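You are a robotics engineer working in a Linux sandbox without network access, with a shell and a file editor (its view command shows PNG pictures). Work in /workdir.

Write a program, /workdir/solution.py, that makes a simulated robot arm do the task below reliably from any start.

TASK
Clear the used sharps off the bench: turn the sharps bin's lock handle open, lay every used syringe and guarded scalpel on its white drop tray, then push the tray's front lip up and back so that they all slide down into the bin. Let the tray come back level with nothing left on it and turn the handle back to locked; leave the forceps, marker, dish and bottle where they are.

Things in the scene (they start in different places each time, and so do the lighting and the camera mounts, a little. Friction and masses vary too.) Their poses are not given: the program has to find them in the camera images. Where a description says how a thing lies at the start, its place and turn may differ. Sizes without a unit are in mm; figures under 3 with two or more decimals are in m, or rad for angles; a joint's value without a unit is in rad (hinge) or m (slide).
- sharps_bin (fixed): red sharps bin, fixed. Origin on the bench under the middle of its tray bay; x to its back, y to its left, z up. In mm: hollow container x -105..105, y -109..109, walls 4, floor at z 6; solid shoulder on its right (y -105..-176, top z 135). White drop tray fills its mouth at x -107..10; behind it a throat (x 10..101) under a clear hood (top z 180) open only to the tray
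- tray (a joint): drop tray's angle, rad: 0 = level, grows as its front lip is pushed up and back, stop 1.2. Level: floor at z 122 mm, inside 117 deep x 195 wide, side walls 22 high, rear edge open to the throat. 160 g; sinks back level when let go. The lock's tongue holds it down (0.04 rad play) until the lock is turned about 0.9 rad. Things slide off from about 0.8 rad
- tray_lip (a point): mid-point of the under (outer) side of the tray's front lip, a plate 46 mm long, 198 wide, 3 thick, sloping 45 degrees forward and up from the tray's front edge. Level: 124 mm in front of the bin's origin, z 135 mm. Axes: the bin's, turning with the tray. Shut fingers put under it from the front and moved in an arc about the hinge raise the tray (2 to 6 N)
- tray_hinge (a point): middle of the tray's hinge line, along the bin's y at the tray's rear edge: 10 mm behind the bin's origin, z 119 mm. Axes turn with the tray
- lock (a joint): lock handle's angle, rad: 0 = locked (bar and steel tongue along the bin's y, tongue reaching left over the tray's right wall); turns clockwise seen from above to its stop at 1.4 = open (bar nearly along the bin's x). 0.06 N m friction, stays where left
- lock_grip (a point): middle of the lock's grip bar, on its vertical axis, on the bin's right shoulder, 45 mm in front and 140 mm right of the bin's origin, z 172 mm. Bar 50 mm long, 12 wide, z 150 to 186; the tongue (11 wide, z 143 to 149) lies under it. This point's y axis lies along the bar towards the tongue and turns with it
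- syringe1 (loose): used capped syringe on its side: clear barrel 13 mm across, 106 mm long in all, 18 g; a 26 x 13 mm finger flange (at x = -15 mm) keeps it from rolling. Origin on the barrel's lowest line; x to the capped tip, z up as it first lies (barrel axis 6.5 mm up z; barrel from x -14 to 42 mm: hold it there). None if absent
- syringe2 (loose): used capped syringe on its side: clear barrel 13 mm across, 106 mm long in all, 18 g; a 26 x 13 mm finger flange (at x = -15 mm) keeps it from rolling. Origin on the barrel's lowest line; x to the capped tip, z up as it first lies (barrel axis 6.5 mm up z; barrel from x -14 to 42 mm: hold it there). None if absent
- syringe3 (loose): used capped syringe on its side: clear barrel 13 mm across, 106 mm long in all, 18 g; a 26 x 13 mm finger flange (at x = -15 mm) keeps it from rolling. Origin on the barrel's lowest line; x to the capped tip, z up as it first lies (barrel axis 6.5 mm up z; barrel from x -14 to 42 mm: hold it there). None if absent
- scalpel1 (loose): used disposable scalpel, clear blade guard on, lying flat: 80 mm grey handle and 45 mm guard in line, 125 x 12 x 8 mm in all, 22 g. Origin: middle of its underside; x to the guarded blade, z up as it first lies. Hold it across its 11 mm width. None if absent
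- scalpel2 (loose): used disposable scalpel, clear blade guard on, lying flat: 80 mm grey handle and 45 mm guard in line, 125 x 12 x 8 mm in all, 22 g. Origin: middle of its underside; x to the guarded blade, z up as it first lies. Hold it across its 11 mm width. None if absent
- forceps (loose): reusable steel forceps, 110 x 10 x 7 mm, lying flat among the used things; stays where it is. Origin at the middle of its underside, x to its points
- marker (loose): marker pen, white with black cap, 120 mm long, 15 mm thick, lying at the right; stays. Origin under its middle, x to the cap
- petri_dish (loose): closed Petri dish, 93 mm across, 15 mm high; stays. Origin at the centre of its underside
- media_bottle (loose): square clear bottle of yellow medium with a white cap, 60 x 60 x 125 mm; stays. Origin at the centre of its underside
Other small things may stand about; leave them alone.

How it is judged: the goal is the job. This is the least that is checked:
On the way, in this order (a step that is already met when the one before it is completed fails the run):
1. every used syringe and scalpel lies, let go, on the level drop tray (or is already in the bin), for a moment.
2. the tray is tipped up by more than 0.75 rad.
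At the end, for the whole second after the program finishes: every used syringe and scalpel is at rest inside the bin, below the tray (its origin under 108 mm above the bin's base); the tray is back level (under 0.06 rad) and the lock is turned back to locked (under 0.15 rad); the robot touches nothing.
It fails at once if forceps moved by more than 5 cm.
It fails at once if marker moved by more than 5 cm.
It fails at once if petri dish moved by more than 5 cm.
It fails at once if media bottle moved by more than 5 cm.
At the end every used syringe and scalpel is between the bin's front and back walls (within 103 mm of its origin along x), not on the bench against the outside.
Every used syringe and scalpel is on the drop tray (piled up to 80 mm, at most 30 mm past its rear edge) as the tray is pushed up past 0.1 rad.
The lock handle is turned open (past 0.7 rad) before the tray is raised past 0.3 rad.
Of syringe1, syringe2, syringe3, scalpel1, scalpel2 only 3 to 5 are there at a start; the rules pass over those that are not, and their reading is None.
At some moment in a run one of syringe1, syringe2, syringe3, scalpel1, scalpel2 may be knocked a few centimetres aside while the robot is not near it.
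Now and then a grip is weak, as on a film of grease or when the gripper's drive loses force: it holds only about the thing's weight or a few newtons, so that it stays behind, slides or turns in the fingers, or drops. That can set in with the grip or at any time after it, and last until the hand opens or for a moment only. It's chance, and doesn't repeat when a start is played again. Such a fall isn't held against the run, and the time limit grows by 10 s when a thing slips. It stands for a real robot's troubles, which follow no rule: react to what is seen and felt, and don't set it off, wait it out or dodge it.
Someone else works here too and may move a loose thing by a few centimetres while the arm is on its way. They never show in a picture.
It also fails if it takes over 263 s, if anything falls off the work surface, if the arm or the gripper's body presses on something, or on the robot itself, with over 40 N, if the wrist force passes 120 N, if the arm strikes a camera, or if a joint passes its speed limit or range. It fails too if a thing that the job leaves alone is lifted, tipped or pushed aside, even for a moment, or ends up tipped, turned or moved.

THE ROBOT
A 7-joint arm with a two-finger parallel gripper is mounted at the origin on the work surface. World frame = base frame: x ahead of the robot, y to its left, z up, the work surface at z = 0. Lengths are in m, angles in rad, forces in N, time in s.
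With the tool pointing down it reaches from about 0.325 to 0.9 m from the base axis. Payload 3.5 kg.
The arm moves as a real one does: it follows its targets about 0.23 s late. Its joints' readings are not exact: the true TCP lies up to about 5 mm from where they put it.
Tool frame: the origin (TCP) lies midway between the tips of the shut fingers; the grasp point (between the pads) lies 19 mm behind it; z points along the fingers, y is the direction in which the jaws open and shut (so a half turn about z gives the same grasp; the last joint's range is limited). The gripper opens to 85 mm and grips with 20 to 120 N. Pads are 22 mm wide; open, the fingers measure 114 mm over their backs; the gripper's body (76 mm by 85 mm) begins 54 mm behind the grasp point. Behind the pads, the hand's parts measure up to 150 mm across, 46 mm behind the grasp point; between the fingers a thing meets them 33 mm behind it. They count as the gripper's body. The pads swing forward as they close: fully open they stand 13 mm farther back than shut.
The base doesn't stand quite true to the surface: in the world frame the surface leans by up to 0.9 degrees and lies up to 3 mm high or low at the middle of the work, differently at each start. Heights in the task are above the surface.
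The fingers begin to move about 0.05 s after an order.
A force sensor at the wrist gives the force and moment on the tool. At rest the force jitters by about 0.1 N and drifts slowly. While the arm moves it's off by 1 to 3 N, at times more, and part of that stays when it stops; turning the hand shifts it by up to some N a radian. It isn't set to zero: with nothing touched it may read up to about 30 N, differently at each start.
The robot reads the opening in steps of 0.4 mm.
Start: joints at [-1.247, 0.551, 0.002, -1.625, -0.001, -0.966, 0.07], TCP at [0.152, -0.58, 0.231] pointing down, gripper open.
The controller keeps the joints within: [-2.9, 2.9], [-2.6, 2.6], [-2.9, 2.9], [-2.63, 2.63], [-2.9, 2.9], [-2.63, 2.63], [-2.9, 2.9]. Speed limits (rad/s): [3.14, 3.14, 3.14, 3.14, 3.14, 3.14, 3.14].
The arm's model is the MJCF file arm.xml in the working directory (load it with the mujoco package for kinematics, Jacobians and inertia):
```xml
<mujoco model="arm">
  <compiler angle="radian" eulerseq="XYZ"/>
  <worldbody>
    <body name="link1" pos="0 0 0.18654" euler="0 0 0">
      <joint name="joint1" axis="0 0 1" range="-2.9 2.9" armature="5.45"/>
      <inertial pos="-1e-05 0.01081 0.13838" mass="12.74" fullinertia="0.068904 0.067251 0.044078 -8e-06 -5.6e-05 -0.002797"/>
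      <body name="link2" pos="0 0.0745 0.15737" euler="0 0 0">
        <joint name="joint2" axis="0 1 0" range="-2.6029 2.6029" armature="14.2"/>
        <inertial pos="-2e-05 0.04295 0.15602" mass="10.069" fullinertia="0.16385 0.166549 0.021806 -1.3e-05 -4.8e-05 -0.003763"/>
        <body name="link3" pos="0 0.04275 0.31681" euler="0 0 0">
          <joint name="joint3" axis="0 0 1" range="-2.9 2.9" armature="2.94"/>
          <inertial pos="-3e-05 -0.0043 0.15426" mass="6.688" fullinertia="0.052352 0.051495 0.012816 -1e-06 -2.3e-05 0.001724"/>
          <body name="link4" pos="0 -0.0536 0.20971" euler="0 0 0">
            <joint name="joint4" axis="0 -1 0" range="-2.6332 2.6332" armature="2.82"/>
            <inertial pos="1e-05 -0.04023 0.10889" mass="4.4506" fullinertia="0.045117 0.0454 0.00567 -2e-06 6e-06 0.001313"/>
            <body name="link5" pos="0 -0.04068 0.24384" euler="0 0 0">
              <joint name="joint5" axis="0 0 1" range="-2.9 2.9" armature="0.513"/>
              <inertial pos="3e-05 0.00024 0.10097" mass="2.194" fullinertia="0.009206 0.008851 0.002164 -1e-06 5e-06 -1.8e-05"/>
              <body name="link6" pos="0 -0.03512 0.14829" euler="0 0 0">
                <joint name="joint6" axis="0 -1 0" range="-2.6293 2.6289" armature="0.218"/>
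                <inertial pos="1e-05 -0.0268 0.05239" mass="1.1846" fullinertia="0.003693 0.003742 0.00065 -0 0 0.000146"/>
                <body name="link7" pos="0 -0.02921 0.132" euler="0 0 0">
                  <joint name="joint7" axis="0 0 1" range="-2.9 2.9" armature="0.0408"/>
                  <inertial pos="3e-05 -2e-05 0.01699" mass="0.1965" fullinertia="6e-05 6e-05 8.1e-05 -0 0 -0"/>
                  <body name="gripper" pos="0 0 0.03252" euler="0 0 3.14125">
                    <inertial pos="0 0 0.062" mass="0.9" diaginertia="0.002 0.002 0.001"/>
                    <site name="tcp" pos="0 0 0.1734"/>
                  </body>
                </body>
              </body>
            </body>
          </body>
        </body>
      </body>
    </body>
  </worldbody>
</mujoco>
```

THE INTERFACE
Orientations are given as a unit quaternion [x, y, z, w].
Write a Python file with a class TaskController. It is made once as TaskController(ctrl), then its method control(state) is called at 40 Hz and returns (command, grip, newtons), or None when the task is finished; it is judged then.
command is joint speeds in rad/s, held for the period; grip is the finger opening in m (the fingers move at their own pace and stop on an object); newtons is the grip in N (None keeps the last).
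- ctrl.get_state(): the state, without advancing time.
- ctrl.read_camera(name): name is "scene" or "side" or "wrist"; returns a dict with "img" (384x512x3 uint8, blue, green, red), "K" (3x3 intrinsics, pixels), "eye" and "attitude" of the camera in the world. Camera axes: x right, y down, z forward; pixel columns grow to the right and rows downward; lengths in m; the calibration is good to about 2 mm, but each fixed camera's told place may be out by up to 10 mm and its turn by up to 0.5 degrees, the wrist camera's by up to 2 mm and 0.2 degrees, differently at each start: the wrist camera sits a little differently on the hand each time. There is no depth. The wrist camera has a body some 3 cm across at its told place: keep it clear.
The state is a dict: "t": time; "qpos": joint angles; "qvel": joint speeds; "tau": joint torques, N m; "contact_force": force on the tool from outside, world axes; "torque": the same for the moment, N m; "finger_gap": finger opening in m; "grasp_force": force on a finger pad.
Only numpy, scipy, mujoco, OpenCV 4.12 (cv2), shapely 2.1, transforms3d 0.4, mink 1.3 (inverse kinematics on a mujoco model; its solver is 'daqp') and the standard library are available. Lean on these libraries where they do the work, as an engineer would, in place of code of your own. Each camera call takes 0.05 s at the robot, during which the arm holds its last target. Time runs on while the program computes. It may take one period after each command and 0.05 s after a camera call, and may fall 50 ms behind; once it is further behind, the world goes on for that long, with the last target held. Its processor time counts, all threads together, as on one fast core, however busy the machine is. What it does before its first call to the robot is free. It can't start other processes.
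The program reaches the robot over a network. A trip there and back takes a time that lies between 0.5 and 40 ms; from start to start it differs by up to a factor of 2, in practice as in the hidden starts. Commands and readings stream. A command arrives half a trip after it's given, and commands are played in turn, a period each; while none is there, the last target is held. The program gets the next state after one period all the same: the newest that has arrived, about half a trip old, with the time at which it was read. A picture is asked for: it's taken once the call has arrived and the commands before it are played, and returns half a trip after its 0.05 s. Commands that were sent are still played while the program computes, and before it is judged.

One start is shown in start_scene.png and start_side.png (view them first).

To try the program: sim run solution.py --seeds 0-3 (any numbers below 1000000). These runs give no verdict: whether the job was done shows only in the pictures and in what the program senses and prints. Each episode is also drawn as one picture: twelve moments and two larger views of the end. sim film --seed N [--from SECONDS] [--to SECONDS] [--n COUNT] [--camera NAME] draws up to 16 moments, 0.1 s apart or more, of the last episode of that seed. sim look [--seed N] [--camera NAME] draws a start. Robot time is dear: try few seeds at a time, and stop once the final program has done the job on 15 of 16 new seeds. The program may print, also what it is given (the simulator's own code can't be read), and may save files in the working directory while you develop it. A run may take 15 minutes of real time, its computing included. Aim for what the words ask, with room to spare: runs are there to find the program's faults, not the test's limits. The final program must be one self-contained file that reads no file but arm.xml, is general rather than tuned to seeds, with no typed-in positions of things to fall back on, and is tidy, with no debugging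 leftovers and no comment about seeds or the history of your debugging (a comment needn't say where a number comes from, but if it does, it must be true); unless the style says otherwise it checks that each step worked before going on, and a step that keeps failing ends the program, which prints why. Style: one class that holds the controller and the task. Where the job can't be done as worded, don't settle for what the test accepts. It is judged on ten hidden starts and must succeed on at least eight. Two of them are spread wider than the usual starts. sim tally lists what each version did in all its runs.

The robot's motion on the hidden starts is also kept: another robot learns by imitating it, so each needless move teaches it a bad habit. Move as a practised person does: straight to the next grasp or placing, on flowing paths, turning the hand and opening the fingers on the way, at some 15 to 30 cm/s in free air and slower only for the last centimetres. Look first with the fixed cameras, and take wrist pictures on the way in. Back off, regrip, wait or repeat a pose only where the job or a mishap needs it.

View /workdir/start_scene.png

View /workdir/start_side.png

```bash
cd /workdir; ls -la; cat arm.xml; sim --help; nproc; python -V
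```

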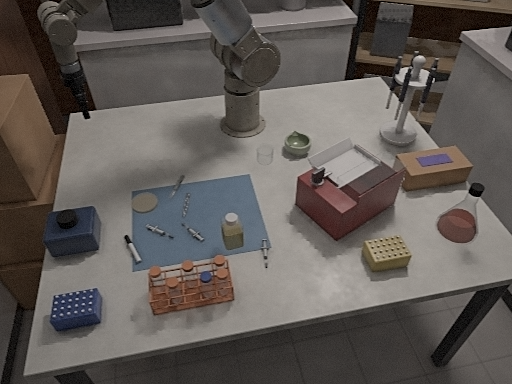

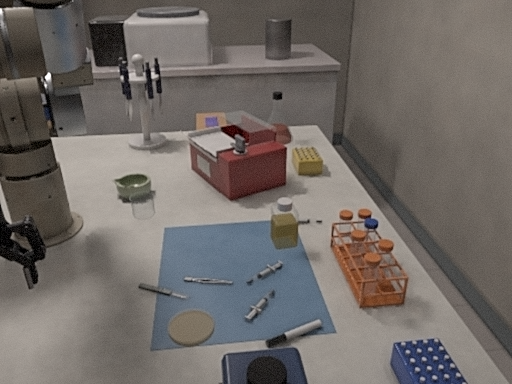

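```text
total 600
drwxr-xr-x  3 agent agent   4096 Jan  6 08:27 .
drwxr-xr-x 23 root  root    4096 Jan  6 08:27 ..
-rw-r--r--  1 agent agent   2423 Jan  1  1970 arm.xml
drwxr-xr-x  2 agent agent   4096 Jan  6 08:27 pics
-rw-r--r--  1 agent agent 292279 Jan  1  1970 start_scene.png
-rw-r--r--  1 agent agent 301281 Jan  1  1970 start_side.png
<mujoco model="arm">
  <compiler angle="radian" eulerseq="XYZ"/>
  <worldbody>
    <body name="link1" pos="0 0 0.18654" euler="0 0 0">
      <joint name="joint1" axis="0 0 1" range="-2.9 2.9" armature="5.45"/>
      <inertial pos="-1e-05 0.01081 0.13838" mass="12.74" fullinertia="0.068904 0.067251 0.044078 -8e-06 -5.6e-05 -0.002797"/>
      <body name="link2" pos="0 0.0745 0.15737" euler="0 0 0">
        <joint name="joint2" axis="0 1 0" range="-2.6029 2.6029" armature="14.2"/>
        <inertial pos="-2e-05 0.04295 0.15602" mass="10.069" fullinertia="0.16385 0.166549 0.021806 -1.3e-05 -4.8e-05 -0.003763"/>
        <body name="link3" pos="0 0.04275 0.31681" euler="0 0 0">
          <joint name="joint3" axis="0 0 1" range="-2.9 2.9" armature="2.94"/>
          <inertial pos="-3e-05 -0.0043 0.15426" mass="6.688" fullinertia="0.052352 0.051495 0.012816 -1e-06 -2.3e-05 0.001724"/>
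          <body name="link4" pos="0 -0.0536 0.20971" euler="0 0 0">
            <joint name="joint4" axis="0 -1 0" range="-2.6332 2.6332" armature="2.82"/>
            <inertial pos="1e-05 -0.04023 0.10889" mass="4.4506" fullinertia="0.045117 0.0454 0.00567 -2e-06 6e-06 0.001313"/>
            <body name="link5" pos="0 -0.04068 0.24384" euler="0 0 0">
              <joint name="joint5" axis="0 0 1" range="-2.9 2.9" armature="0.513"/>
              <inertial pos="3e-05 0.00024 0.10097" mass="2.194" fullinertia="0.009206 0.008851 0.002164 -1e-06 5e-06 -1.8e-05"/>
              <body name="link6" pos="0 -0.03512 0.14829" euler="0 0 0">
                <joint name="joint6" axis="0 -1 0" range="-2.6293 2.6289" armature="0.218"/>
                <inertial pos="1e-05 -0.0268 0.05239" mass="1.1846" fullinertia="0.003693 0.003742 0.00065 -0 0 0.000146"/>
                <body name="link7" pos="0 -0.02921 0.132" euler="0 0 0">
                  <joint name="joint7" axis="0 0 1" range="-2.9 2.9" armature="0.0408"/>
                  <inertial pos="3e-05 -2e-05 0.01699" mass="0.1965" fullinertia="6e-05 6e-05 8.1e-05 -0 0 -0"/>
                  <body name="gripper" pos="0 0 0.03252" euler="0 0 3.14125">
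                    <inertial pos="0 0 0.062" mass="0.9" diaginertia="0.002 0.002 0.001"/>
                    <site name="tcp" pos="0 0 0.1734"/>
                  </body>
                </body>
              </body>
            </body>
          </body>
        </body>
      </body>
    </body>
  </worldbody>
</mujoco>usage: sim [-h] {run,look,film,tally} ...

positional arguments:
  {run,look,film,tally}

options:
  -h, --help            show this help message and exit
4
Python 3.13.15
```

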